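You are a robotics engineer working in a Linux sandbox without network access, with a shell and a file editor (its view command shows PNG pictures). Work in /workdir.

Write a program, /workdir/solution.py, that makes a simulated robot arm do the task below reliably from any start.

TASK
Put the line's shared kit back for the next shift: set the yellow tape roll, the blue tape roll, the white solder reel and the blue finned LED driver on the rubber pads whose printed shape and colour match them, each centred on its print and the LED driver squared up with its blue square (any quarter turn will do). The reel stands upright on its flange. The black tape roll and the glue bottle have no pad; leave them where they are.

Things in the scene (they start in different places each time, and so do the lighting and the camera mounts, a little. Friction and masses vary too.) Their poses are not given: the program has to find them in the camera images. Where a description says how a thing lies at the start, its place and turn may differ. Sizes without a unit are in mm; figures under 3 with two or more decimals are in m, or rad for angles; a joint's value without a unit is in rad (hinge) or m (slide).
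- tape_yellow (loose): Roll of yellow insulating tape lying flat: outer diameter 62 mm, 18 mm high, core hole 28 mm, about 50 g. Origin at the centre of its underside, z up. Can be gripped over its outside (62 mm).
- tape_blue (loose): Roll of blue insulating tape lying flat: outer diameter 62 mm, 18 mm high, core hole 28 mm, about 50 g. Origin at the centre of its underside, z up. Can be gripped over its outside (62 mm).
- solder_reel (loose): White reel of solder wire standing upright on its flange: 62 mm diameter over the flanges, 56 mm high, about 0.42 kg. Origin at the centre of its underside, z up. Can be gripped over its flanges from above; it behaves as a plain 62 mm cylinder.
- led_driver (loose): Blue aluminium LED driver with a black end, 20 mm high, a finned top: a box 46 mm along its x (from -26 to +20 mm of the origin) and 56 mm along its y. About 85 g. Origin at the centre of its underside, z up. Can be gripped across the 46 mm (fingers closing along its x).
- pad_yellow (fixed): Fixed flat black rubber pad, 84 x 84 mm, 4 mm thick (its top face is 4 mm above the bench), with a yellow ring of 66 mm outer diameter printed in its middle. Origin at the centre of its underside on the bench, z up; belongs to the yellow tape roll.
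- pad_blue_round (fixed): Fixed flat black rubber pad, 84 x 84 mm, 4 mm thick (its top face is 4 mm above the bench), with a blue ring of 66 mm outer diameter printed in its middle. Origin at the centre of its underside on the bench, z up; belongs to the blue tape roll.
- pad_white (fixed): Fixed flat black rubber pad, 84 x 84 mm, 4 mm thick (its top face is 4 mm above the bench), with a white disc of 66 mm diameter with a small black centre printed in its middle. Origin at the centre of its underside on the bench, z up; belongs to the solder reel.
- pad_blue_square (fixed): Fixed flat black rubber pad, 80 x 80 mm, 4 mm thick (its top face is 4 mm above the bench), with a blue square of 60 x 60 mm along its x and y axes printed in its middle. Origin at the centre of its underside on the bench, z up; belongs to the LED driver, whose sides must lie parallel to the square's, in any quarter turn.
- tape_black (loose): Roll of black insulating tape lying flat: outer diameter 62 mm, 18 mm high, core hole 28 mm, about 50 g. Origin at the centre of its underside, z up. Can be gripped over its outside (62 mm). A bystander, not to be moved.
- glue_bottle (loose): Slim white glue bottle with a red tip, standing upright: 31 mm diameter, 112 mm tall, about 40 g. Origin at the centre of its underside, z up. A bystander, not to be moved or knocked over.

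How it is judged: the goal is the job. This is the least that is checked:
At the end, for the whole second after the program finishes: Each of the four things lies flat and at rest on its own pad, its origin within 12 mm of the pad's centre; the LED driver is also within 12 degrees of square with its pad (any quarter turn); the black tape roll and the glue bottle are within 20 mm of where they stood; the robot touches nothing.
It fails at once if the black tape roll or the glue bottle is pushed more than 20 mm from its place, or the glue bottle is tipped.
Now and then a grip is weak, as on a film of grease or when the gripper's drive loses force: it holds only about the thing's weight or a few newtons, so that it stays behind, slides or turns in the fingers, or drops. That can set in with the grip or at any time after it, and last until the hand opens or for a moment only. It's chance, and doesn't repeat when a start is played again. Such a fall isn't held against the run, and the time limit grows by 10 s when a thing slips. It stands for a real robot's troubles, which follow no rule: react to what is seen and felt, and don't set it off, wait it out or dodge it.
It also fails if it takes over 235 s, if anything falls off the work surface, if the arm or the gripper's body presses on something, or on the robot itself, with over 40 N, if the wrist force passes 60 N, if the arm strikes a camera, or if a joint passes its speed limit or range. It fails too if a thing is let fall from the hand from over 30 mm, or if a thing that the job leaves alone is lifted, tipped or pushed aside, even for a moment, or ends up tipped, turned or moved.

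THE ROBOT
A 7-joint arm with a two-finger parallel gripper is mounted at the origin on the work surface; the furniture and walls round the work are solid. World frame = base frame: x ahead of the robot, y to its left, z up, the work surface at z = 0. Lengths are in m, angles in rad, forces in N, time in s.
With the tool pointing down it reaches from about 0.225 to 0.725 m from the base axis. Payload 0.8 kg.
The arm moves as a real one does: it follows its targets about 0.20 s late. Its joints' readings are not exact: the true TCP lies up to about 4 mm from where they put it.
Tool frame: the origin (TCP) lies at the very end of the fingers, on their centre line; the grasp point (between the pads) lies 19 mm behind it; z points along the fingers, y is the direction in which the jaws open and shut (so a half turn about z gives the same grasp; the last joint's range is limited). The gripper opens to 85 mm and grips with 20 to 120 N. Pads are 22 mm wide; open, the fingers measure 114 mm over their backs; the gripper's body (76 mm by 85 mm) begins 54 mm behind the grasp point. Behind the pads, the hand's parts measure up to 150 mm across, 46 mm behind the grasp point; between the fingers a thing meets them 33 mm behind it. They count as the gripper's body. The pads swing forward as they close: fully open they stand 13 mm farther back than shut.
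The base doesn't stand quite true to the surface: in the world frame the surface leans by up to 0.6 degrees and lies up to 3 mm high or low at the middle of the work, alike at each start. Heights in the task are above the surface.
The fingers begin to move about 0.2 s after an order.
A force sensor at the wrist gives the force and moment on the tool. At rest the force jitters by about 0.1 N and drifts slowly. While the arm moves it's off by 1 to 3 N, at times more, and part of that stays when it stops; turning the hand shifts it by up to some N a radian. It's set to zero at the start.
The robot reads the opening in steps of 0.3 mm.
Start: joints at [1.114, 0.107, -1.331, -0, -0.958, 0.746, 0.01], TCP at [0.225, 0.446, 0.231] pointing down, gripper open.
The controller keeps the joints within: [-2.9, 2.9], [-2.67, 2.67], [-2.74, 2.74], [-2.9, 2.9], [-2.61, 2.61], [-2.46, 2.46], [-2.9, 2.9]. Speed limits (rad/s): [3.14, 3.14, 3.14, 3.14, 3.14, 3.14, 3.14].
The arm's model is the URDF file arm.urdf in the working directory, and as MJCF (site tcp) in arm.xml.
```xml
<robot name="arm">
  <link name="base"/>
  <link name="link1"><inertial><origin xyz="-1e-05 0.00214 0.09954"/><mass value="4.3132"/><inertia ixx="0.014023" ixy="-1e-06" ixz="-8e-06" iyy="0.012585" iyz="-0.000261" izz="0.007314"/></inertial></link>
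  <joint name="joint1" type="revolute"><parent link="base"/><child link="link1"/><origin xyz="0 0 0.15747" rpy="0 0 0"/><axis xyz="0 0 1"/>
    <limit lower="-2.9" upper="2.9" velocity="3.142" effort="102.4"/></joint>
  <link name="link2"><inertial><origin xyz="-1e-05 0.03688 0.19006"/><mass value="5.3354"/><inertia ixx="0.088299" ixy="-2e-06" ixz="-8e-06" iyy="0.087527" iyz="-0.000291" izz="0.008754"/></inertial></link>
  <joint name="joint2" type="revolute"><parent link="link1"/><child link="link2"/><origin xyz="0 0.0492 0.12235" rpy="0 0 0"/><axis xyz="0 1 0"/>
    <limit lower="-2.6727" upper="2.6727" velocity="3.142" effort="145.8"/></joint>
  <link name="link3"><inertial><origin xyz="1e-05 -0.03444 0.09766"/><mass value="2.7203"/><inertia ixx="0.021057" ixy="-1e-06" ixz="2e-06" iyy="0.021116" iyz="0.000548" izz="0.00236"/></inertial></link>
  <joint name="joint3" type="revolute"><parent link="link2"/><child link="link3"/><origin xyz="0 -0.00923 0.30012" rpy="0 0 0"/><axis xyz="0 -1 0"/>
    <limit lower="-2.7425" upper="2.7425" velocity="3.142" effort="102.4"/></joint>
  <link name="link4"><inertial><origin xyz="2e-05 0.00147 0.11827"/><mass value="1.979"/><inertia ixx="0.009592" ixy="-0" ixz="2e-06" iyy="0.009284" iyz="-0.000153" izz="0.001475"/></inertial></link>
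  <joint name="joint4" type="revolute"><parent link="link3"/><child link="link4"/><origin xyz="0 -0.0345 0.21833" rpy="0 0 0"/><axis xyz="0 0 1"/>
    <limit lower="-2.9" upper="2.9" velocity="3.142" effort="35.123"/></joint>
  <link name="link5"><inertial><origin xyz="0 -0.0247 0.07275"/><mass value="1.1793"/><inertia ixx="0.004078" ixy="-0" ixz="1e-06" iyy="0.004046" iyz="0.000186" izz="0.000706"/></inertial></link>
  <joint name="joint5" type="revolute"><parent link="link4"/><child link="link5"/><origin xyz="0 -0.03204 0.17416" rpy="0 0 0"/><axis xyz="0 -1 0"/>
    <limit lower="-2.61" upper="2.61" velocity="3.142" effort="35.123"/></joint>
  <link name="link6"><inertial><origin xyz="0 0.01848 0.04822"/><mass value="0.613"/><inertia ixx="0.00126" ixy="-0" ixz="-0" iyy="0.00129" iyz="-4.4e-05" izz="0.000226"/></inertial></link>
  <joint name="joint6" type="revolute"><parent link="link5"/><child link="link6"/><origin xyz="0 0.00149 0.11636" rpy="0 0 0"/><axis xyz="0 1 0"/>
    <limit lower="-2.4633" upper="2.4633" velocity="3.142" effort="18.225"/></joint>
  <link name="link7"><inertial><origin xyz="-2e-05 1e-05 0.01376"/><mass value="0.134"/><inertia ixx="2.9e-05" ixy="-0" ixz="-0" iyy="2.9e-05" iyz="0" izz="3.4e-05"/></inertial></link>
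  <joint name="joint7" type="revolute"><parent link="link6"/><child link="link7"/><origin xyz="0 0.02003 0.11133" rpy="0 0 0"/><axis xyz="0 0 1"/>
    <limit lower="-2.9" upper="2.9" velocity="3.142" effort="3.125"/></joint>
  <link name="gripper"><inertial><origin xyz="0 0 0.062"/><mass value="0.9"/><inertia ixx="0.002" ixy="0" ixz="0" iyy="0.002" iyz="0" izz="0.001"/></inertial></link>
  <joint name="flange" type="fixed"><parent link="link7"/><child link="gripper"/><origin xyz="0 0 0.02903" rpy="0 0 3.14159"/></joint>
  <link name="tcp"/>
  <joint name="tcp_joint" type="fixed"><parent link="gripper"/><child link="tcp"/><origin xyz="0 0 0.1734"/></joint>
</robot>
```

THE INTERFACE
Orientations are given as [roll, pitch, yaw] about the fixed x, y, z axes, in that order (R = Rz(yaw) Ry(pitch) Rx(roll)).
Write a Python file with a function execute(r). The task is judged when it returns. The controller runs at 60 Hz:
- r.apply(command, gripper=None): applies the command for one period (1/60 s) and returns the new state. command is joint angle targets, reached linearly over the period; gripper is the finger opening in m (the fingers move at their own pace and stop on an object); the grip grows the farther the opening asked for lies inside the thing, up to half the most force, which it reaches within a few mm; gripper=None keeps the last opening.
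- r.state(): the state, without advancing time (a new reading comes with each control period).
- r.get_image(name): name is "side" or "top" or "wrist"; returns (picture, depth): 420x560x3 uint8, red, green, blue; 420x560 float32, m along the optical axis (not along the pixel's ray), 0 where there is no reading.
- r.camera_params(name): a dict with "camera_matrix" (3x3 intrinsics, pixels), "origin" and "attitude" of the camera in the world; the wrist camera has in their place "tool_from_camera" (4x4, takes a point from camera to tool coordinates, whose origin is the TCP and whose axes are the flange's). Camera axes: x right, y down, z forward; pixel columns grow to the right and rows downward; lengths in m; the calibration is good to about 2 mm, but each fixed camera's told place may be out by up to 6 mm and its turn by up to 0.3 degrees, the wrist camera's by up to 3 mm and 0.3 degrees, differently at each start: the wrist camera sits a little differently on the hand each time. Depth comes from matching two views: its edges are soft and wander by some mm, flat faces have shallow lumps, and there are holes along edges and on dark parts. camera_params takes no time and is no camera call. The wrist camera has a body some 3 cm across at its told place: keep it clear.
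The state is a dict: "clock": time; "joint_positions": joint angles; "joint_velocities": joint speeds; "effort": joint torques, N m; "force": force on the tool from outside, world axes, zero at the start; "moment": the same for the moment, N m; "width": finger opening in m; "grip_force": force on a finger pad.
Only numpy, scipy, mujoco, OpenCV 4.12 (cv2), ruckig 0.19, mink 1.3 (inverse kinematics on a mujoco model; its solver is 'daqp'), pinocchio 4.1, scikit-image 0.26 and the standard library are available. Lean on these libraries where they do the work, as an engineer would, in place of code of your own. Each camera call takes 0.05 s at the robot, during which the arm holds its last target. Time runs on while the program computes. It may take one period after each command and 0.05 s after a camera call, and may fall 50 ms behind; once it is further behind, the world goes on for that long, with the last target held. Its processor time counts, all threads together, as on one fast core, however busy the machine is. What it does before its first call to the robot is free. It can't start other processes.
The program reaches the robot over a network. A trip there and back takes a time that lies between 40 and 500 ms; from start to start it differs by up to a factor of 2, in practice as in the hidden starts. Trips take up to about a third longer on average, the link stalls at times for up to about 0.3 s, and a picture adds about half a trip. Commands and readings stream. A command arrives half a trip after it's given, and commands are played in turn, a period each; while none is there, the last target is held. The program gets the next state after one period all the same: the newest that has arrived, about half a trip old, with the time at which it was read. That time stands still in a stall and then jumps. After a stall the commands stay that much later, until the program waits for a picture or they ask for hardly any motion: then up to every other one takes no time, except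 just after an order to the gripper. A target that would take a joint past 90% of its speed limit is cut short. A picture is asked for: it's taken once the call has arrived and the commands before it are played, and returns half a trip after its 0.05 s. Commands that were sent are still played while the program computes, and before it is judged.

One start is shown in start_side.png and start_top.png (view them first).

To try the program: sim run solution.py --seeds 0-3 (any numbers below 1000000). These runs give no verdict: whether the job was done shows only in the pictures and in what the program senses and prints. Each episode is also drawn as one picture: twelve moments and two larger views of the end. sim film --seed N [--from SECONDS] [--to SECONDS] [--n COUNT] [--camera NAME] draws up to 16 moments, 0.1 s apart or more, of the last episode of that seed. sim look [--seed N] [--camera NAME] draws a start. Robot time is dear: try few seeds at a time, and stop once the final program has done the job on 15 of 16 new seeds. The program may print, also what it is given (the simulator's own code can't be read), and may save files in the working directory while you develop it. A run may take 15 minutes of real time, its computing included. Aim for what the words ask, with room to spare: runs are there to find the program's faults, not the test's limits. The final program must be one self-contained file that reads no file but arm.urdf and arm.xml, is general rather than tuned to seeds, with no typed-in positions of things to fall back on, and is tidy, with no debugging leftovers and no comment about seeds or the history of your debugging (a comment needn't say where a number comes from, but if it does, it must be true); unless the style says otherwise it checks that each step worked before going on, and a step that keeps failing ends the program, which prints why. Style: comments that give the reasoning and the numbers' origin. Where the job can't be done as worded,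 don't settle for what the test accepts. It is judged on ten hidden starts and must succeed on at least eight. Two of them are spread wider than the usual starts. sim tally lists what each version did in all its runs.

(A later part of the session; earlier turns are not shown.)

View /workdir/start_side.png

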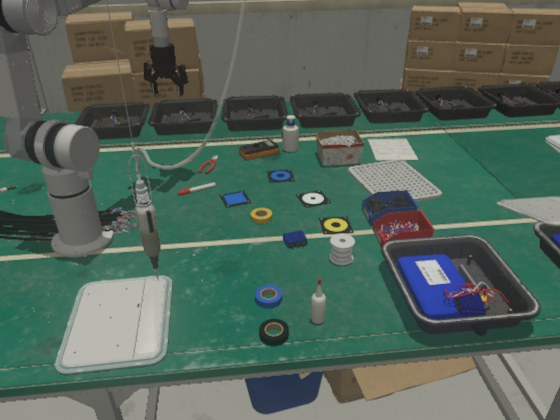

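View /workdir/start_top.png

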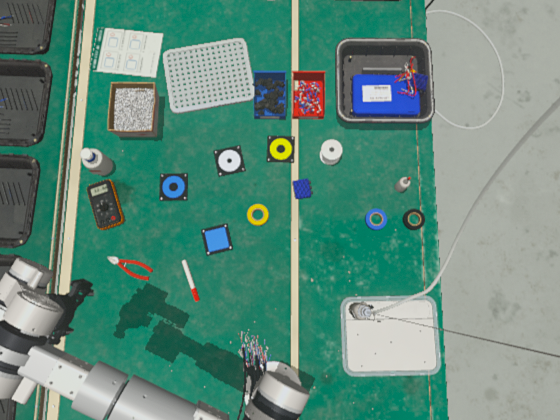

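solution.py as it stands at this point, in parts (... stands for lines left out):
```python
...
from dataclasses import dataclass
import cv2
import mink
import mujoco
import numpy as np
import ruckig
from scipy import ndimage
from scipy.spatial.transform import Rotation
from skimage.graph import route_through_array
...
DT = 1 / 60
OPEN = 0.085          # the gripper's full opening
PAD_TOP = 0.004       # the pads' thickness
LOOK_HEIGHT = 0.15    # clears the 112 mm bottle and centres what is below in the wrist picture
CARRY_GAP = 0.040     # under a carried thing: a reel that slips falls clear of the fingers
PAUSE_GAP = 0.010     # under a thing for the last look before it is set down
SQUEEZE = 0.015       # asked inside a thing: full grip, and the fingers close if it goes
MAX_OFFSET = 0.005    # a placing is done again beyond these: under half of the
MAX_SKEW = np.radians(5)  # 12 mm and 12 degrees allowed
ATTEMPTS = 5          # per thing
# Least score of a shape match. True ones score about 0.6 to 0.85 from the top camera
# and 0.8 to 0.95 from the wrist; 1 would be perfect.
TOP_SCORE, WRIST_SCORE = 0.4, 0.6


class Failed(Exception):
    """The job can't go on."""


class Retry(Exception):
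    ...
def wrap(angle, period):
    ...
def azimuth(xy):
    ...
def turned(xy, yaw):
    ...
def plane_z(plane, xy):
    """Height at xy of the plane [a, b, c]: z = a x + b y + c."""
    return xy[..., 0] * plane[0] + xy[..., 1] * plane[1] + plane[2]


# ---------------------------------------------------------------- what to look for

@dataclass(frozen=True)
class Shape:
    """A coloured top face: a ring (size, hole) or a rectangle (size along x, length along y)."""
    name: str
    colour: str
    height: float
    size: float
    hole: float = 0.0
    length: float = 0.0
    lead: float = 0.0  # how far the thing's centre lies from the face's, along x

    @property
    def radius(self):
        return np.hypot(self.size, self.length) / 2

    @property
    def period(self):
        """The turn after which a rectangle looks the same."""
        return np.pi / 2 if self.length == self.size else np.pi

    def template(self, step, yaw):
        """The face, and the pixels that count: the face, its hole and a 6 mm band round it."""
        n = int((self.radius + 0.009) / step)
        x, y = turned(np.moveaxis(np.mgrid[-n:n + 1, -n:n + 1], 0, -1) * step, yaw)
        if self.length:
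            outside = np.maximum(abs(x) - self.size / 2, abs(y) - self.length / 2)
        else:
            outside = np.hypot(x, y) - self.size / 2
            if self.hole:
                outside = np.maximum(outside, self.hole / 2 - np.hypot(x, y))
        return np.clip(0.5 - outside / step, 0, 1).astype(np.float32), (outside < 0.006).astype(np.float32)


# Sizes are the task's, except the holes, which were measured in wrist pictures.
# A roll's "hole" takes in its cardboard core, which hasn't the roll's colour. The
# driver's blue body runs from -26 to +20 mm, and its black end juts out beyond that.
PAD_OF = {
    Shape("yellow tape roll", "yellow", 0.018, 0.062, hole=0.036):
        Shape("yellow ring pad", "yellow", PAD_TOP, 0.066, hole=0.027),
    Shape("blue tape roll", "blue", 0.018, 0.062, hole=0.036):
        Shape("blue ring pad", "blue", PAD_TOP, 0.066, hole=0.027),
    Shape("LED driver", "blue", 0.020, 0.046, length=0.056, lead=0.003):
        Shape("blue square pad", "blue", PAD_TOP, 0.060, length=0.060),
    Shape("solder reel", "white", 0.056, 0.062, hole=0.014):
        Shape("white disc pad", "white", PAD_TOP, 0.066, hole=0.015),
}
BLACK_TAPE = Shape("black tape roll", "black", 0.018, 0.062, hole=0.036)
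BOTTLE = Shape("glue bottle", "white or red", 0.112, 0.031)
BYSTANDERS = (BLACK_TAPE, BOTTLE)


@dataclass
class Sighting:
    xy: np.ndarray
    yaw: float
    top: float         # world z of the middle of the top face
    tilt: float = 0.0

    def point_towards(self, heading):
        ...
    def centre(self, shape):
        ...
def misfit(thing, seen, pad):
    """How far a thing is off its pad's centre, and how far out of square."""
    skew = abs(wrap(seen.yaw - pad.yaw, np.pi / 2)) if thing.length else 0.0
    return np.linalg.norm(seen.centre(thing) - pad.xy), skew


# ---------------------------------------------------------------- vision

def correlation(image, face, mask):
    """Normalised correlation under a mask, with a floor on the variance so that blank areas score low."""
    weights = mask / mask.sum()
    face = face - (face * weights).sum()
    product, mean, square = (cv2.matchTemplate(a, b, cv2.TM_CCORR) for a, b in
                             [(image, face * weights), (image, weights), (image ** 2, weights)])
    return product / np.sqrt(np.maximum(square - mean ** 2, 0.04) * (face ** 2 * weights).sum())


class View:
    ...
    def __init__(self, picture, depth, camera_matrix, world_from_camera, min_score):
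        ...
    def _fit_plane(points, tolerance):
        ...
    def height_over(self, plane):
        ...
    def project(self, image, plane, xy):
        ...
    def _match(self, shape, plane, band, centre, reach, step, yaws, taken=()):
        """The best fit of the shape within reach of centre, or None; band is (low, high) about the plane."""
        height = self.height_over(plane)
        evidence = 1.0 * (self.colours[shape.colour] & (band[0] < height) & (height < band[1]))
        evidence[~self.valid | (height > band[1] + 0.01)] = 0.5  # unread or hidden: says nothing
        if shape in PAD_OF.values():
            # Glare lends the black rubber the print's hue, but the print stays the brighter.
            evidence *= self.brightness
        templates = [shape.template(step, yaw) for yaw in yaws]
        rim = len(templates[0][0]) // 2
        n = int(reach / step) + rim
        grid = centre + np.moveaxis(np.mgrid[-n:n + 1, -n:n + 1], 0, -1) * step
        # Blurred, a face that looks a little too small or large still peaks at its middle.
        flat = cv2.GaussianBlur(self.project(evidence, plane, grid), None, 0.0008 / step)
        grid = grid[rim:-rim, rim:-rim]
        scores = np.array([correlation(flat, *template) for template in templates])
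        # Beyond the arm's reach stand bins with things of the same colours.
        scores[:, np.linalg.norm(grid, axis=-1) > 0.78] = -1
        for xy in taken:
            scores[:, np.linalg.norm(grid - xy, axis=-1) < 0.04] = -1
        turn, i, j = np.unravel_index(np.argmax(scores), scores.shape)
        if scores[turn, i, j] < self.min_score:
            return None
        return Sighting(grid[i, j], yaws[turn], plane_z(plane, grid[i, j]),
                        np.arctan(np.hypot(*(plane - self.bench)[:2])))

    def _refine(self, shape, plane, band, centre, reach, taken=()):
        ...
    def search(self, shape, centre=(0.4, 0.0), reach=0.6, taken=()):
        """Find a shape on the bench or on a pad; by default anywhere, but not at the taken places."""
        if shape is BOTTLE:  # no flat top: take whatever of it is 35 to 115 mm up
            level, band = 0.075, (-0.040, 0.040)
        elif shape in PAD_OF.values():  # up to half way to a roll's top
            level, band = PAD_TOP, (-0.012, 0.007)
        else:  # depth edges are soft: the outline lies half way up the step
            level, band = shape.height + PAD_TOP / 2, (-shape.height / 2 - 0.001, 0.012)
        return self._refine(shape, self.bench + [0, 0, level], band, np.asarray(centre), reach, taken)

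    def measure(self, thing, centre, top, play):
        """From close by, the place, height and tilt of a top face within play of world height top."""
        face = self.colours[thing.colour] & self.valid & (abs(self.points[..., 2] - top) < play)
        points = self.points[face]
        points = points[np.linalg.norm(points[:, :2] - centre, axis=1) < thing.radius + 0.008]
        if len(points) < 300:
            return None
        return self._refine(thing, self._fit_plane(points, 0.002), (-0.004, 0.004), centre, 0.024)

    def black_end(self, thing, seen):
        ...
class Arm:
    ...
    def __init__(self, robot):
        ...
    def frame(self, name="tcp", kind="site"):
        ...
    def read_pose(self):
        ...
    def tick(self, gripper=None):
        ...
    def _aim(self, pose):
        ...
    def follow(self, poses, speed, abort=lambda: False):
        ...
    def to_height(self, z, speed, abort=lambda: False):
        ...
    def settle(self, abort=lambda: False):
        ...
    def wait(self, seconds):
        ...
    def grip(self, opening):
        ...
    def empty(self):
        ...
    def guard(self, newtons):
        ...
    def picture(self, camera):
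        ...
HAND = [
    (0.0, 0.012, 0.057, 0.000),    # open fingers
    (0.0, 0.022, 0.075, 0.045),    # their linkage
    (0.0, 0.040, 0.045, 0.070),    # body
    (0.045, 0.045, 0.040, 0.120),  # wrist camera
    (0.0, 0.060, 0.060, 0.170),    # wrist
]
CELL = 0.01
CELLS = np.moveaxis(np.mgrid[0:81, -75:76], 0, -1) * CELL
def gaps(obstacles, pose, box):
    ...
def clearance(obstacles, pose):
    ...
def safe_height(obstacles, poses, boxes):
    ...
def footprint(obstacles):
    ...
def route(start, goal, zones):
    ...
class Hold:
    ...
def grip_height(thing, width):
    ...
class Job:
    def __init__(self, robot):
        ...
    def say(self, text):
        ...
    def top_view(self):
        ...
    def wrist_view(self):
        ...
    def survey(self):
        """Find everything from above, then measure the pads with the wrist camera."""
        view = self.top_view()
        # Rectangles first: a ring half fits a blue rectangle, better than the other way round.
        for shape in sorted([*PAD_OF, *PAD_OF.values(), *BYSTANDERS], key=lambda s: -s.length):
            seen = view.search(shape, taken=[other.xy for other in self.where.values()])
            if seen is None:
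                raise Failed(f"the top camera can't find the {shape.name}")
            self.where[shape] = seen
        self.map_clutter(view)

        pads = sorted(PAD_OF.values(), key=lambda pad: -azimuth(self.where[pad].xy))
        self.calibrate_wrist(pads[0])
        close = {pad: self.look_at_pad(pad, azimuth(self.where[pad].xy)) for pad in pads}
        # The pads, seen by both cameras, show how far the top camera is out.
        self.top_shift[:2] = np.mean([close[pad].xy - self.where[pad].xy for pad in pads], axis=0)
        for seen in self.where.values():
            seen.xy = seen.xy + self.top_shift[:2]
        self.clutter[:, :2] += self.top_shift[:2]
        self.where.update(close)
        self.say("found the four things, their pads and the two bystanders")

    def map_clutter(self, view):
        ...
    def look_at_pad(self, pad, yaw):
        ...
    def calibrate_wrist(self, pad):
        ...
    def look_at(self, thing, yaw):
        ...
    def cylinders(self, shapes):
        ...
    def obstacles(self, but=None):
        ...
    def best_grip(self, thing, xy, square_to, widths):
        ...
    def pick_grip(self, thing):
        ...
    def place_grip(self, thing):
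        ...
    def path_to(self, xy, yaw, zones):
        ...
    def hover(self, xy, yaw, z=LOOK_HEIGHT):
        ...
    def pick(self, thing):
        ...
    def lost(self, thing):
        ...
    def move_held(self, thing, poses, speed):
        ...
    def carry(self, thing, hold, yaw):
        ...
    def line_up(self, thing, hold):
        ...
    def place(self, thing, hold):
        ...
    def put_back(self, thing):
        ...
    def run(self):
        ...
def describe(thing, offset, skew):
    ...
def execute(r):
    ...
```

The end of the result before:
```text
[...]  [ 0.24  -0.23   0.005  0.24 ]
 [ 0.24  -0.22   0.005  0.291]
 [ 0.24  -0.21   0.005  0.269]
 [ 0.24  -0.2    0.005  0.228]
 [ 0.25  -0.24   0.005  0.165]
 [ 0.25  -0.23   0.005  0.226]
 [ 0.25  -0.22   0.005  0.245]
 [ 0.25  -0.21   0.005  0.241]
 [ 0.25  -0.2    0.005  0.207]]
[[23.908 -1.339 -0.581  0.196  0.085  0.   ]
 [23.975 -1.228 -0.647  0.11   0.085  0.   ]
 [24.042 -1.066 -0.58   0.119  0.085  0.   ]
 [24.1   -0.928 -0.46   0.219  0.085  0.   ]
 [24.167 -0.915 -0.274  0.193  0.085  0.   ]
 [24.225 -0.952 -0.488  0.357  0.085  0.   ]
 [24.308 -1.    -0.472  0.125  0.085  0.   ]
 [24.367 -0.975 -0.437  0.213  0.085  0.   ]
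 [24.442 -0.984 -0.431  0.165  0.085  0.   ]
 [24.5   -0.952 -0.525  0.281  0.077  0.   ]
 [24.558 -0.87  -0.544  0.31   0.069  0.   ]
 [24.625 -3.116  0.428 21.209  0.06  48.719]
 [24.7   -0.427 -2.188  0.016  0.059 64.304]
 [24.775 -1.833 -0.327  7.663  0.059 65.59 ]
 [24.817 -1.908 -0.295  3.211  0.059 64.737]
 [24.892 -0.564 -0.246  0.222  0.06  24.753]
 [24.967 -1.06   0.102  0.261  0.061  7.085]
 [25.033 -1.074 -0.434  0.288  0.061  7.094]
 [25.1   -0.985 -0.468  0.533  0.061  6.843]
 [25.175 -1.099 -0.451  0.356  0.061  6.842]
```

```bash
cd /workdir; python3 - <<'E'
s=open('solution.py').read()
def rp(a,b):
    global s
    assert s.count(a)==1,a
    s=s.replace(a,b)
rp("def correlation(image, face, mask):","def correlation(image, face, mask, contrast):")
rp('"""Normalised correlation under a mask, with a floor on the variance so that blank areas score low."""','"""Normalised correlation under a mask, marked down where the image has less than this contrast."""')
rp("mean ** 2, 0.04)","mean ** 2, (contrast / 2) ** 2)")
rp('''        if shape in PAD_OF.values():
            # Glare lends the black rubber the print's hue, but the print stays the brighter.
            evidence *= self.brightness
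''','''        contrast = 0.85
        if shape in PAD_OF.values():
            # Glare lends the black rubber the print's hue, but the print stays the brighter.
            evidence, contrast = evidence * self.brightness, 0.5
''')
rp("correlation(flat, *template)","correlation(flat, *template, contrast)")
rp("    tilt: float = 0.0\n","    tilt: float\n    score: float\n")
rp("(plane - self.bench)[:2])))","(plane - self.bench)[:2])), scores[turn, i, j])")
rp('''        # Rectangles first: a ring half fits a blue rectangle, better than the other way round.
        for shape in sorted([*PAD_OF, *PAD_OF.values(), *BYSTANDERS], key=lambda s: -s.length):
            seen = view.search(shape, taken=[other.xy for other in self.where.values()])
            if seen is None:
                raise Failed(f"the top camera can't find the {shape.name}")
            self.where[shape] = seen
''','''        self.where = view.search_all([*PAD_OF, *PAD_OF.values(), *BYSTANDERS])
''')
rp('''    def measure(self''','''    def search_all(self, shapes):
        """Find each shape. Where two claim one place, the better fit keeps it and the other looks on."""
        claims, found = {shape: self.search(shape) for shape in shapes}, {}
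        while claims:
            shape = max(claims, key=lambda s: claims[s].score if claims[s] else np.inf)
            seen, taken = claims.pop(shape), [other.xy for other in found.values()]
            if seen is None:
                raise Failed(f"the {shape.name} is not to be seen")
            if any(np.linalg.norm(seen.xy - xy) < 0.03 for xy in taken):
                claims[shape] = self.search(shape, taken=taken)
            else:
                found[shape] = seen
        return found

    def measure(self''')
rp('''True ones score about 0.6 to 0.85 from the top camera
# and 0.8 to 0.95 from the wrist; 1 would be perfect.
TOP_SCORE, WRIST_SCORE = 0.4, 0.6''','''True ones score about 0.7 to 0.9 from the top camera
# and 0.85 to 0.98 from the wrist; 1 would be perfect.
TOP_SCORE, WRIST_SCORE = 0.5, 0.7''')
open('solution.py','w').write(s)
E
python3 t2.py | head -40;cat solution.py tail.py > dev.py; sim run dev.py --seeds 1-4
```

```text
d/p13707915.pkl [ 0.00333567 -0.00224961  0.00546754] 0.01897907257080078
  yellow tape roll   [0.382, -0.4365, 0.0, 0.0277] [0.93, ('2nd', 0.29), 0.91] 0.045
  blue tape roll     [0.3915, -0.197, 0.0, 0.0272] [0.84, ('2nd', 0.31), 0.83] 0.037
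  LED driver         [0.661, -0.054, 177.5, 0.0298] [0.82, ('2nd', 0.37), 0.81] 0.406
  solder reel        [0.521, -0.0945, 0.0, 0.0654] [0.87, ('2nd', 0.32), 0.86] 0.044
  yellow ring pad    [0.5075, 0.044, 0.0, 0.0111] [0.88, ('2nd', 0.62), 0.86] 0.038
  blue ring pad      [0.393, 0.1745, 0.0, 0.0104] [0.87, ('2nd', 0.62), 0.87] 0.039
  blue square pad    [0.5305, 0.1985, 15.5, 0.0108] [0.89, ('2nd', 0.69), 0.88] 0.278
  white disc pad     [0.5365, 0.341, 0.0, 0.0105] [0.88, ('2nd', 0.38), 0.87] 0.037
  black tape roll    [0.6385, -0.2295, 0.0, 0.0281] [0.69, ('2nd', 0.38), 0.66] 0.038
  glue bottle        [0.597, -0.366, 0.0, 0.0833] [0.85, ('2nd', 0.5), 0.85] 0.028
d/p13708245.pkl [ 0.00386398  0.00506331 -0.00448993] 0.01126408576965332
  yellow tape roll   [0.545, -0.2535, 0.0, 0.0163] [0.78, ('2nd', 0.33), 0.78] 0.034
  blue tape roll     [0.529, -0.161, 0.0, 0.0167] [0.8, ('2nd', 0.35), 0.79] 0.034
  LED driver         [0.5405, 0.0205, 90.0, 0.0197] [0.8, ('2nd', 0.36), 0.79] 0.371
  solder reel        [0.6275, -0.128, 0.0, 0.0553] [0.89, ('2nd', 0.36), 0.86] 0.04
  yellow ring pad    [0.419, 0.1315, 0.0, 0.0018] [0.85, ('2nd', 0.57), 0.85] 0.037
  blue ring pad      [0.5365, 0.346, 0.0, 0.0033] [0.88, ('2nd', 0.61), 0.87] 0.034
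  blue square pad    [0.547, 0.158, -2.0, 0.0024] [0.9, ('2nd', 0.6), 0.88] 0.264
  white disc pad     [0.7125, 0.021, 0.0, 0.0024] [0.87, ('2nd', 0.48), 0.87] 0.036
  black tape roll    [0.4245, -0.229, 0.0, 0.016] [0.71, ('2nd', 0.35), 0.69] 0.033
  glue bottle        [0.5875, -0.3565, 0.0, 0.071] [0.74, ('2nd', 0.52), 0.73] 0.028
d/p13708561.pkl [0.00610942 0.00344627 0.00259355] 0.010810375213623047
  yellow tape roll   [0.5765, -0.183, 0.0, 0.0255] [0.8, ('2nd', 0.3), 0.8] 0.033
  blue tape roll     [0.441, -0.391, 0.0, 0.0239] [0.85, ('2nd', 0.38), 0.86] 0.035
  LED driver         [0.618, -0.3085, 110.5, 0.0273] [0.88, ('2nd', 0.35), 0.87] 0.395
  solder reel        [0.686, -0.157, 0.0, 0.0642] [0.78, ('2nd', 0.34), 0.76] 0.033
  yellow ring pad    [0.5955, 0.035, 0.0, 0.0104] [0.87, ('2nd', 0.47), 0.86] 0.033
  blue ring pad      [0.4585, 0.266, 0.0, 0.0103] [0.87, ('2nd', 0.6), 0.86] 0.033
  blue square pad    [0.4445, 0.052, 4.5, 0.0095] [0.88, ('2nd', 0.57), 0.87] 0.257
  white disc pad     [0.601, 0.2635, 0.0, 0.0112] [0.88, ('2nd', 0.5), 0.87] 0.035
  black tape roll    [0.6455, -0.3955, 0.0, 0.0252] [0.76, ('2nd', 0.4), 0.74] 0.033
  glue bottle        [0.441, -0.0935, 0.0, 0.08] [0.91, ('2nd', 0.44), 0.9] 0.029
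  pw                 [0.5385, 0.342, 0.0, 0.0086] [0.95, ('2nd', 0.2), 0.98] 0.011
  ps                 [0.5315, 0.1985, 15.0, 0.0086] [0.89, ('2nd', 0.57), 0.92] 0.136
  pb                 [0.394, 0.1755, 0.0, 0.0079] [0.94, ('2nd', 0.42), 0.96] 0.01
  py                 [0.5075, 0.0445, 0.0, 0.0082] [0.98, ('2nd', 0.31), 0.97] 0.01
  py2                [0.5075, 0.046, 0.0, 0.0082] [0.98, ('2nd', 0.23), 0.97] 0.01
  py3                [0.506, 0.0445, 0.0, 0.0082] [0.95, ('2nd', 0.32), 0.96] 0.01
  drv                [0.664, -0.054, 172.5, 0.0269] [0.91, ('2nd', 0.3), 0.93] 0.128
seed 1: ran (106.22 s, 2.19 s of it while the program computed)
  peaks (forces smoothed over 0.04 s; joint_speed as a share of its limit): {'wrist_N': 14.37, 'joint_speed': 0.53}
  printed:
     19.2 s  found the four things, their pads and the two bystanders
            measure yellow tape roll (array([-0.0005, -0.001 ]), 'top-exp -0.0158 h 0.0162 tilt 0.1')
            grip 0.085 at t=22.5 [ 0.5473 -0.2652  0.15    1.1195] cmd z 0.1500 [0.  0.1 0.2] -> 0.0854 0 [-0.   0.1  0.1]
            grip 0.047 at t=25.4 [ 5.4540e-01 -2.6360e-01  5.0000e-04  1.1208e+00] cmd z -0.0003 [-0.1 -0.1 -0.2] -> 0.0593 65 [-0.1 -0.1  1.8]
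            measure yellow tape roll (array([0.001, 0.   ]), 'top-exp 0.0039 h 0.0575 tilt 0.5')
            measure yellow tape roll (array([0.001, 0.   ]), 'top-exp 0.0039 h 0.0305 tilt 0.4')
            grip 0.085 at t=36.2 [0.4196 0.12   0.0044 0.2774] cmd z 0.0045 [-6.3 -1.  12.7] -> 0.0851 0 [-1.4 -0.1  0.3]
            measure yellow tape roll (array([0., 0.]), 'top-exp -0.0118 h 0.0202 tilt 0.2')
     39.5 s  yellow tape roll: on its pad, 1.5 mm off centre
            measure blue tape roll (array([-0.001 ,  0.0005]), 'top-exp -0.0158 h 0.0162 tilt 0.1')
            grip 0.085 at t=42.8 [ 0.5312 -0.1727  0.15   -0.1398] cmd z 0.1500 [-2.8  0.   0.1] -> 0.0851 0 [-2.8  0.   0. ]
            grip 0.047 at t=45.7 [ 0.5299 -0.1727  0.0006 -0.1404] cmd z -0.0002 [-3.  -0.3 -0.2] -> 0.0596 65 [-3.4 -0.4  3.2]
            measure blue tape roll (array([0.0015, 0.0005]), 'top-exp 0.0038 h 0.0566 tilt 0.4')
            measure blue tape roll (array([0.0015, 0.0005]), 'top-exp 0.0038 h 0.0306 tilt 0.4')
            grip 0.085 at t=57.9 [0.5387 0.3336 0.0053 0.5535] cmd z 0.0054 [-5.  -2.   9.6] -> 0.0851 0 [-1.  -0.4 -0.5]
            measure blue tape roll (array([0., 0.]), 'top-exp -0.0118 h 0.0202 tilt 0.1')
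     61.2 s  blue tape roll: on its pad, 1.1 mm off centre
            measure LED driver (array([-0.002 ,  0.0005]), 'top-exp -0.0182 h 0.0158 tilt 0.4')
            grip 0.072 at t=64.3 [5.424e-01 8.800e-03 1.496e-01 2.000e-04] cmd z 0.1500 [-2.4 -0.2  0.1] -> 0.072 0 [-2.2 -0.1  0.2]
            grip 0.031 at t=68.4 [0.5429 0.0094 0.0038 0.0786] cmd z 0.0030 [-2.2  0.1 -0.1] -> 0.0447 66 [-2.8 -0.6  2.7]
            measure LED driver None
            measure LED driver (array([ 0.0015, -0.0005]), 'top-exp 0.0034 h 0.0588 tilt 0.9')
            grip 0.085 at t=77.6 [ 0.5489  0.1495  0.0076 -0.0612] cmd z 0.0077 [-7.8 -1.4 12.8] -> 0.0851 0 [-2.7 -0.   0. ]
            measure LED driver (array([-0.001,  0.   ]), 'top-exp -0.0147 h 0.0193 tilt 2.4')
     81.1 s  LED driver: on its pad, 1.2 mm off centre, 0.5 degrees out of square
            measure solder reel (array([-0.0015,  0.0005]), 'top-exp -0.0156 h 0.0544 tilt 0.1')
            grip 0.085 at t=84.4 [ 0.6297 -0.1396  0.15   -0.2183] cmd z 0.1500 [-2.9  0.   0.1] -> 0.0851 0 [-2.9  0.1  0.1]
            grip 0.047 at t=87.5 [ 0.6275 -0.1398  0.0263 -0.2189] cmd z 0.0255 [-2.6  0.4  0.4] -> 0.0596 66 [-2.6 -0.   2.9]
            measure solder reel (array([ 0.0015, -0.0005]), 'top-exp 0.0037 h 0.0948 tilt 0.2')
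            measure solder reel (array([ 0.0015, -0.0005]), 'top-exp 0.0037 h 0.0686 tilt 0.2')
            grip 0.085 at t=96.9 [0.7123 0.01   0.0309 0.0132] cmd z 0.0309 [-6.5 -0.3  6.7] -> 0.0851 0 [-2.3  0.3 -0.6]
            measure solder reel (array([0., 0.]), 'top-exp -0.0116 h 0.0584 tilt 0.0')
    100.0 s  solder reel: on its pad, 1.1 mm off centre
    104.5 s  from above, yellow tape roll: 1.6 mm off centre
    104.5 s  from above, blue tape roll: 0.5 mm off centre
    104.5 s  from above, LED driver: 2.5 mm off centre, 2.0 degrees out of square
    104.5 s  from above, solder reel: 2.2 mm off centre
    104.5 s  from above, black tape roll: 1.1 mm from where it stood
    104.5 s  from above, glue bottle: 0.5 mm from where it stood
    104.5 s  done
    d/r14587572.pkl
seed 2: ran (110.82 s, 2.23 s of it while the program computed)
  peaks (forces smoothed over 0.04 s; joint_speed as a share of its limit): {'wrist_N': 16.05, 'joint_speed': 0.53}
  printed:
     18.6 s  found the four things, their pads and the two bystanders
            measure yellow tape roll (array([-0.001 ,  0.0005]), 'top-exp -0.0159 h 0.0161 tilt 0.1')
            grip 0.085 at t=21.6 [ 0.5706 -0.1879  0.15   -0.3182] cmd z 0.1500 [-1.1 -0.4 -0.1] -> 0.0854 0 [-1.2 -0.4 -0.1]
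            grip 0.047 at t=24.5 [ 0.5693 -0.1868  0.0015 -0.3172] cmd z 0.0007 [-0.9 -0.7  0.2] -> 0.0593 65 [-1.5 -0.6  2.6]
            measure yellow tape roll (array([0.0005, 0.    ]), 'top-exp -0.0006 h 0.0532 tilt 1.8')
            measure yellow tape roll (array([0.0005, 0.    ]), 'top-exp -0.0006 h 0.0313 tilt 1.8')
            grip 0.085 at t=34.2 [0.5886 0.0306 0.01   0.0505] cmd z 0.0101 [-5.1 -0.4  9.4] -> 0.0851 0 [-0.7 -0.5 -0.2]
            measure yellow tape roll (array([0.    , 0.0005]), 'top-exp -0.0119 h 0.0201 tilt 0.2')
     37.6 s  yellow tape roll: on its pad, 0.7 mm off centre
            measure blue tape roll (array([-0.001 ,  0.0005]), 'top-exp -0.0158 h 0.0162 tilt 0.1')
            grip 0.085 at t=41.4 [ 0.4351 -0.3961  0.15   -0.7382] cmd z 0.1500 [-1.4 -0.2  0. ] -> 0.0851 0 [-1.4 -0.2 -0.1]
            grip 0.047 at t=44.5 [ 4.318e-01 -3.952e-01  6.000e-04 -7.414e-01] cmd z -0.0002 [-1.5 -0.1 -0. ] -> 0.0593 65 [-1.8 -0.1  2.7]
            measure blue tape roll (array([0.001, 0.001]), 'top-exp 0.0030 h 0.0663 tilt 0.4')
            measure blue tape roll (array([0.001, 0.001]), 'top-exp 0.0029 h 0.0307 tilt 0.3')
            grip 0.085 at t=57.5 [0.4527 0.2602 0.0055 0.5216] cmd z 0.0056 [-4.  -1.8 10.6] -> 0.0851 0 [ 0.1 -0.5  0.4]
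            measure blue tape roll (array([-0.0005,  0.    ]), 'top-exp -0.0119 h 0.0201 tilt 0.0')
     60.9 s  blue tape roll: on its pad, 1.0 mm off centre
            measure LED driver (array([0.    , 0.0015]), 'top-exp -0.0177 h 0.0163 tilt 1.0')
            grip 0.082 at t=65.4 [ 0.6119 -0.3137  0.15   -1.2134] cmd z 0.1500 [-1.7  0.2 -0.1] -> 0.0821 0 [-1.7  0.1 -0.1]
            grip 0.041 at t=69.6 [ 0.6108 -0.3154  0.0028 -1.1605] cmd z 0.0019 [-2.   0.2 -0.5] -> 0.0544 69 [-1.9  0.2  2. ]
            measure LED driver (array([0., 0.]), 'top-exp 0.0024 h 0.0589 tilt 0.6')
            measure LED driver (array([0., 0.]), 'top-exp 0.0024 h 0.0310 tilt 0.6')
            grip 0.085 at t=81.4 [0.4352 0.0469 0.006  0.0347] cmd z 0.0060 [-5.6 -0.5 14.2] -> 0.0851 0 [-0.9 -0.6  0.1]
            measure LED driver (array([-0.0005,  0.    ]), 'top-exp -0.0136 h 0.0204 tilt 1.0')
     84.7 s  LED driver: on its pad, 1.7 mm off centre, 2.0 degrees out of square
            measure solder reel (array([-0.001 ,  0.0005]), 'top-exp -0.0160 h 0.0540 tilt 0.1')
            grip 0.085 at t=88.4 [ 0.6801 -0.162   0.1499 -0.2338] cmd z 0.1500 [-0.7 -0.5  0. ] -> 0.0851 0 [-0.9 -0.6  0.1]
            grip 0.047 at t=91.2 [ 0.6797 -0.162   0.0274 -0.2338] cmd z 0.0266 [-1.2 -0.4 -0.1] -> 0.0599 68 [-0.7 -0.6  1.1]
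            measure solder reel (array([0.0005, 0.001 ]), 'top-exp 0.0028 h 0.0951 tilt 0.2')
            measure solder reel (array([0.0005, 0.001 ]), 'top-exp 0.0028 h 0.0685 tilt 0.1')
            grip 0.085 at t=102.4 [0.5954 0.2572 0.0313 0.4087] cmd z 0.0314 [-4.4 -1.8  7.4] -> 0.0851 0 [-0.5 -0.6  0. ]
            measure solder reel (array([0., 0.]), 'top-exp -0.0120 h 0.0580 tilt 0.0')
    105.6 s  solder reel: on its pad, 1.5 mm off centre
    109.2 s  from above, yellow tape roll: 2.1 mm off centre
    109.2 s  from above, blue tape roll: 1.0 mm off centre
    109.2 s  from above, LED driver: 0.2 mm off centre, 2.0 degrees out of square
    109.2 s  from above, solder reel: 1.6 mm off centre
    109.2 s  from above, black tape roll: 1.1 mm from where it stood
    109.2 s  from above, glue bottle: 1.6 mm from where it stood
    109.2 s  done
    d/r14591020.pkl
seed 3: ran (108.17 s, 2.02 s of it while the program computed)
  peaks (forces smoothed over 0.04 s; joint_speed as a share of its limit): {'wrist_N': 14.57, 'joint_speed': 0.53}
  printed:
     17.4 s  found the four things, their pads and the two bystanders
            measure yellow tape roll (array([-0.0005,  0.001 ]), 'top-exp -0.0157 h 0.0162 tilt 0.1')
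            grip 0.085 at t=21.2 [ 0.3818 -0.4352  0.15   -0.8506] cmd z 0.1500 [-0.1 -1.  -0.2] -> 0.0854 0 [-0.  -1.  -0.2]
            grip 0.047 at t=24.1 [ 0.3765 -0.4346  0.0009 -0.8568] cmd z 0.0001 [-0.3 -0.9 -0.3] -> 0.059 66 [-0.8 -0.8  2.9]
            measure yellow tape roll (array([ 0.001, -0.001]), 'top-exp 0.0034 h 0.0889 tilt 0.4')
            measure yellow tape roll (array([ 0.0015, -0.001 ]), 'top-exp 0.0034 h 0.0306 tilt 0.3')
            grip 0.085 at t=36.2 [ 0.5051  0.0466  0.0062 -0.4345] cmd z 0.0063 [-3.9 -0.6 10.6] -> 0.0851 0 [ 0.3 -0.9 -0.2]
            measure yellow tape roll (array([0., 0.]), 'top-exp -0.0118 h 0.0202 tilt 0.1')
     39.3 s  yellow tape roll: on its pad, 0.7 mm off centre
            measure blue tape roll (array([-0.001,  0.001]), 'top-exp -0.0158 h 0.0162 tilt 0.2')
            grip 0.085 at t=42.0 [ 0.3914 -0.1957  0.15   -0.4637] cmd z 0.1500 [ 0.1 -0.9 -0. ] -> 0.0851 0 [ 0.1 -0.9 -0. ]
            grip 0.047 at t=44.9 [ 0.3865 -0.1957  0.0015 -0.4686] cmd z 0.0006 [-0.2 -0.9 -0.1] -> 0.0593 65 [-0.4 -1.   4.1]
            measure blue tape roll (array([0.0015, 0.0005]), 'top-exp 0.0034 h 0.0567 tilt 0.3')
            measure blue tape roll (array([0.0015, 0.0005]), 'top-exp 0.0034 h 0.0305 tilt 0.3')
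            grip 0.085 at t=54.8 [0.3911 0.1751 0.0059 0.4198] cmd z 0.0060 [-4.4 -1.7 13.1] -> 0.0851 0 [-0.1 -0.7 -0.3]
            measure blue tape roll (array([0., 0.]), 'top-exp -0.0118 h 0.0202 tilt 0.1')
     57.9 s  blue tape roll: on its pad, 1.0 mm off centre
            measure LED driver (array([0.0005, 0.002 ]), 'top-exp -0.0183 h 0.0157 tilt 0.1')
            grip 0.072 at t=61.5 [ 0.6606 -0.0529  0.1495 -1.6144] cmd z 0.1500 [-0.8 -1.2  0.1] -> 0.072 0 [-0.8 -1.1 -0.1]
            grip 0.031 at t=67.4 [ 0.6608 -0.0517  0.0058  1.4398] cmd z 0.0050 [-0.3  0.2 -0.1] -> 0.0444 65 [-0.1  0.2  1.3]
            measure LED driver None
            measure LED driver None
            grip 0.085 at t=80.1 [0.5306 0.1996 0.0092 0.2613] cmd z 0.0093 [-2.4 -1.1  6. ] -> 0.0851 0 [-0.3 -0.8 -0.5]
            measure LED driver (array([-0.0015, -0.0005]), 'top-exp -0.0146 h 0.0194 tilt 1.8')
     83.2 s  LED driver: on its pad, 1.4 mm off centre, 0.5 degrees out of square
            measure solder reel (array([-0.0015,  0.0005]), 'top-exp -0.0157 h 0.0543 tilt 0.2')
            grip 0.085 at t=86.4 [ 0.5208 -0.0933  0.1501 -0.1769] cmd z 0.1500 [ 0.3 -0.5  0. ] -> 0.0851 0 [ 0.3 -0.5  0. ]
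            grip 0.047 at t=89.6 [ 0.5185 -0.0942  0.0274 -0.1799] cmd z 0.0264 [-0.1 -0.7  0. ] -> 0.0599 68 [ 0.7 -0.5  2.6]
            measure solder reel (array([0.0015, 0.0005]), 'top-exp 0.0034 h 0.0945 tilt 0.1')
            measure solder reel (array([0.0015, 0.001 ]), 'top-exp 0.0034 h 0.0689 tilt 0.1')
            grip 0.085 at t=100.5 [0.5358 0.3418 0.0318 0.5674] cmd z 0.0319 [-4.1 -2.4  7.4] -> 0.0851 0 [ 0.3 -0.2  0. ]
            measure solder reel (array([-0.0005,  0.    ]), 'top-exp -0.0117 h 0.0582 tilt 0.1')
    103.5 s  solder reel: on its pad, 1.6 mm off centre
    106.5 s  from above, yellow tape roll: 2.7 mm off centre
    106.5 s  from above, blue tape roll: 1.1 mm off centre
    106.5 s  from above, LED driver: 2.0 mm off centre, 0.5 degrees out of square
    106.5 s  from above, solder reel: 2.8 mm off centre
    106.5 s  from above, black tape roll: 0.7 mm from where it stood
    106.5 s  from above, glue bottle: 3.4 mm from where it stood
    106.5 s  done
    d/r14590706.pkl
seed 4: ran (125.72 s, 2.04 s of it while the program computed)
  peaks (forces smoothed over 0.04 s; joint_speed as a share of its limit): {'wrist_N': 12.77, 'joint_speed': 0.53}
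  printed:
     18.5 s  found the four things, their pads and the two bystanders
            measure yellow tape roll (array([0.    , 0.0015]), 'top-exp -0.0159 h 0.0161 tilt 0.1')
            grip 0.085 at t=21.4 [ 0.5702 -0.2197  0.15   -1.2404] cmd z 0.1500 [1.5 2.7 0.1] -> 0.0854 0 [1.5 2.7 0.1]
            grip 0.047 at t=24.3 [ 0.5699 -0.2201 -0.0018 -1.2413] cmd z -0.0026 [1.7 2.8 0. ] -> 0.0599 65 [1.8 3.  2.6]
            measure yellow tape roll (array([0.0005, 0.    ]), 'top-exp 0.0042 h 0.0578 tilt 0.1')
            measure yellow tape roll (array([0.0005, 0.    ]), 'top-exp 0.0042 h 0.0304 tilt 0.1')
            grip 0.085 at t=37.0 [ 0.5215 -0.0021  0.001  -0.1785] cmd z 0.0011 [-1.7  2.2  8.1] -> 0.0851 0 [-0.2  2.1 -0.1]
            measure yellow tape roll (array([0.0005, 0.    ]), 'top-exp -0.0118 h 0.0202 tilt 0.1')
     40.2 s  yellow tape roll: on its pad, 1.1 mm off centre
            measure blue tape roll (array([-0.001 ,  0.0005]), 'top-exp -0.0158 h 0.0162 tilt 0.1')
            grip 0.085 at t=43.3 [ 0.5033 -0.3192  0.15   -0.5651] cmd z 0.1500 [ 0.8  2.5 -0. ] -> 0.0851 0 [ 0.8  2.4 -0.2]
            grip 0.047 at t=46.1 [ 0.5025 -0.3195 -0.0023 -0.5666] cmd z -0.0031 [ 0.4  2.2 -0.1] -> 0.0599 65 [0.3 2.4 2.2]
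            measure blue tape roll (array([0.0015, 0.    ]), 'top-exp 0.0038 h 0.0568 tilt 0.3')
            measure blue tape roll (array([0.0015, 0.    ]), 'top-exp 0.0037 h 0.0305 tilt 0.3')
            grip 0.085 at t=58.1 [0.5002 0.1395 0.0022 0.2709] cmd z 0.0023 [-4.5  0.7 11.5] -> 0.0851 0 [0.2 1.6 0.2]
            measure blue tape roll (array([0., 0.]), 'top-exp -0.0118 h 0.0202 tilt 0.1')
     61.4 s  blue tape roll: on its pad, 0.5 mm off centre
            measure LED driver (array([0.    , 0.0015]), 'top-exp -0.0182 h 0.0158 tilt 0.9')
            grip 0.072 at t=65.8 [ 0.3443 -0.4147  0.15   -1.2739] cmd z 0.1500 [1.8 2.8 0. ] -> 0.072 0 [1.8 2.6 0.1]
            grip 0.031 at t=69.8 [ 3.430e-01 -4.185e-01 -1.000e-04 -1.283e+00] cmd z -0.0010 [ 2.3  2.7 -0. ] -> 0.0447 66 [1.5 2.6 2. ]
            measure LED driver None
            measure LED driver None
            grip 0.085 at t=86.5 [ 0.6717  0.115   0.0059 -0.0873] cmd z 0.0059 [-2.2  1.9  5.3] -> 0.0851 0 [-0.   2.  -0.1]
            measure LED driver (array([-0.001,  0.   ]), 'top-exp -0.0146 h 0.0194 tilt 1.3')
     89.9 s  LED driver: on its pad, 4.5 mm off centre, 0.0 degrees out of square
            measure solder reel (array([-0.0015,  0.    ]), 'top-exp -0.0157 h 0.0543 tilt 0.1')
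            grip 0.085 at t=92.9 [ 0.5818 -0.1198  0.15    0.3207] cmd z 0.1500 [-0.2  1.2  0.1] -> 0.0851 0 [-0.3  1.3  0.1]
            grip 0.047 at t=95.9 [ 0.5815 -0.1202  0.0237  0.3197] cmd z 0.0228 [ 0.2  1.2 -0.1] -> 0.0605 24 [0.8 1.2 0.8]
     98.1 s  solder reel: it slipped out of the fingers
            grip 0.085 at t=99.1 [ 0.582  -0.1205  0.1008  0.3193] cmd z 0.1500 [-1.2  1.1  0.8] -> 0.0851 0 [-0.4  1.6 -0.2]
            measure solder reel (array([-0.0015, -0.0005]), 'top-exp -0.0157 h 0.0543 tilt 0.1')
            grip 0.085 at t=100.7 [ 0.5818 -0.1202  0.15    0.3198] cmd z 0.1500 [-0.1  1.4 -0.1] -> 0.0851 0 [-0.2  1.3 -0.1]
            grip 0.047 at t=104.2 [ 0.5782 -0.12    0.0237  0.1446] cmd z 0.0228 [-0.5  1.9 -0.5] -> 0.0599 68 [0.7 1.8 1.9]
            measure solder reel (array([0.002, 0.001]), 'top-exp 0.0036 h 0.0949 tilt 0.2')
            measure solder reel (array([0.002 , 0.0005]), 'top-exp 0.0036 h 0.0686 tilt 0.2')
            grip 0.085 at t=117.3 [0.5747 0.2642 0.028  0.4302] cmd z 0.0280 [-4.2 -0.3  6.7] -> 0.0851 0 [-0.5  1.1  0.1]
            measure solder reel (array([0., 0.]), 'top-exp -0.0116 h 0.0584 tilt 0.1')
    120.5 s  solder reel: on its pad, 1.1 mm off centre
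    124.0 s  from above, yellow tape roll: 2.9 mm off centre
    124.0 s  from above, blue tape roll: 0.0 mm off centre
    124.0 s  from above, LED driver: 6.2 mm off centre, 0.0 degrees out of square
    124.0 s  from above, solder reel: 2.1 mm off centre
    124.0 s  from above, black tape roll: 0.7 mm from where it stood
    124.0 s  from above, glue bottle: 0.0 mm from where it stood
    124.0 s  done
    d/r14620762.pkl
seed 1 drawn, picture: /workdir/pics/film_10_1.png
seed 2 drawn, picture: /workdir/pics/film_10_2.png
seed 3 drawn, picture: /workdir/pics/film_10_3.png
seed 4 drawn, picture: /workdir/pics/film_10_4.png
4 run
```

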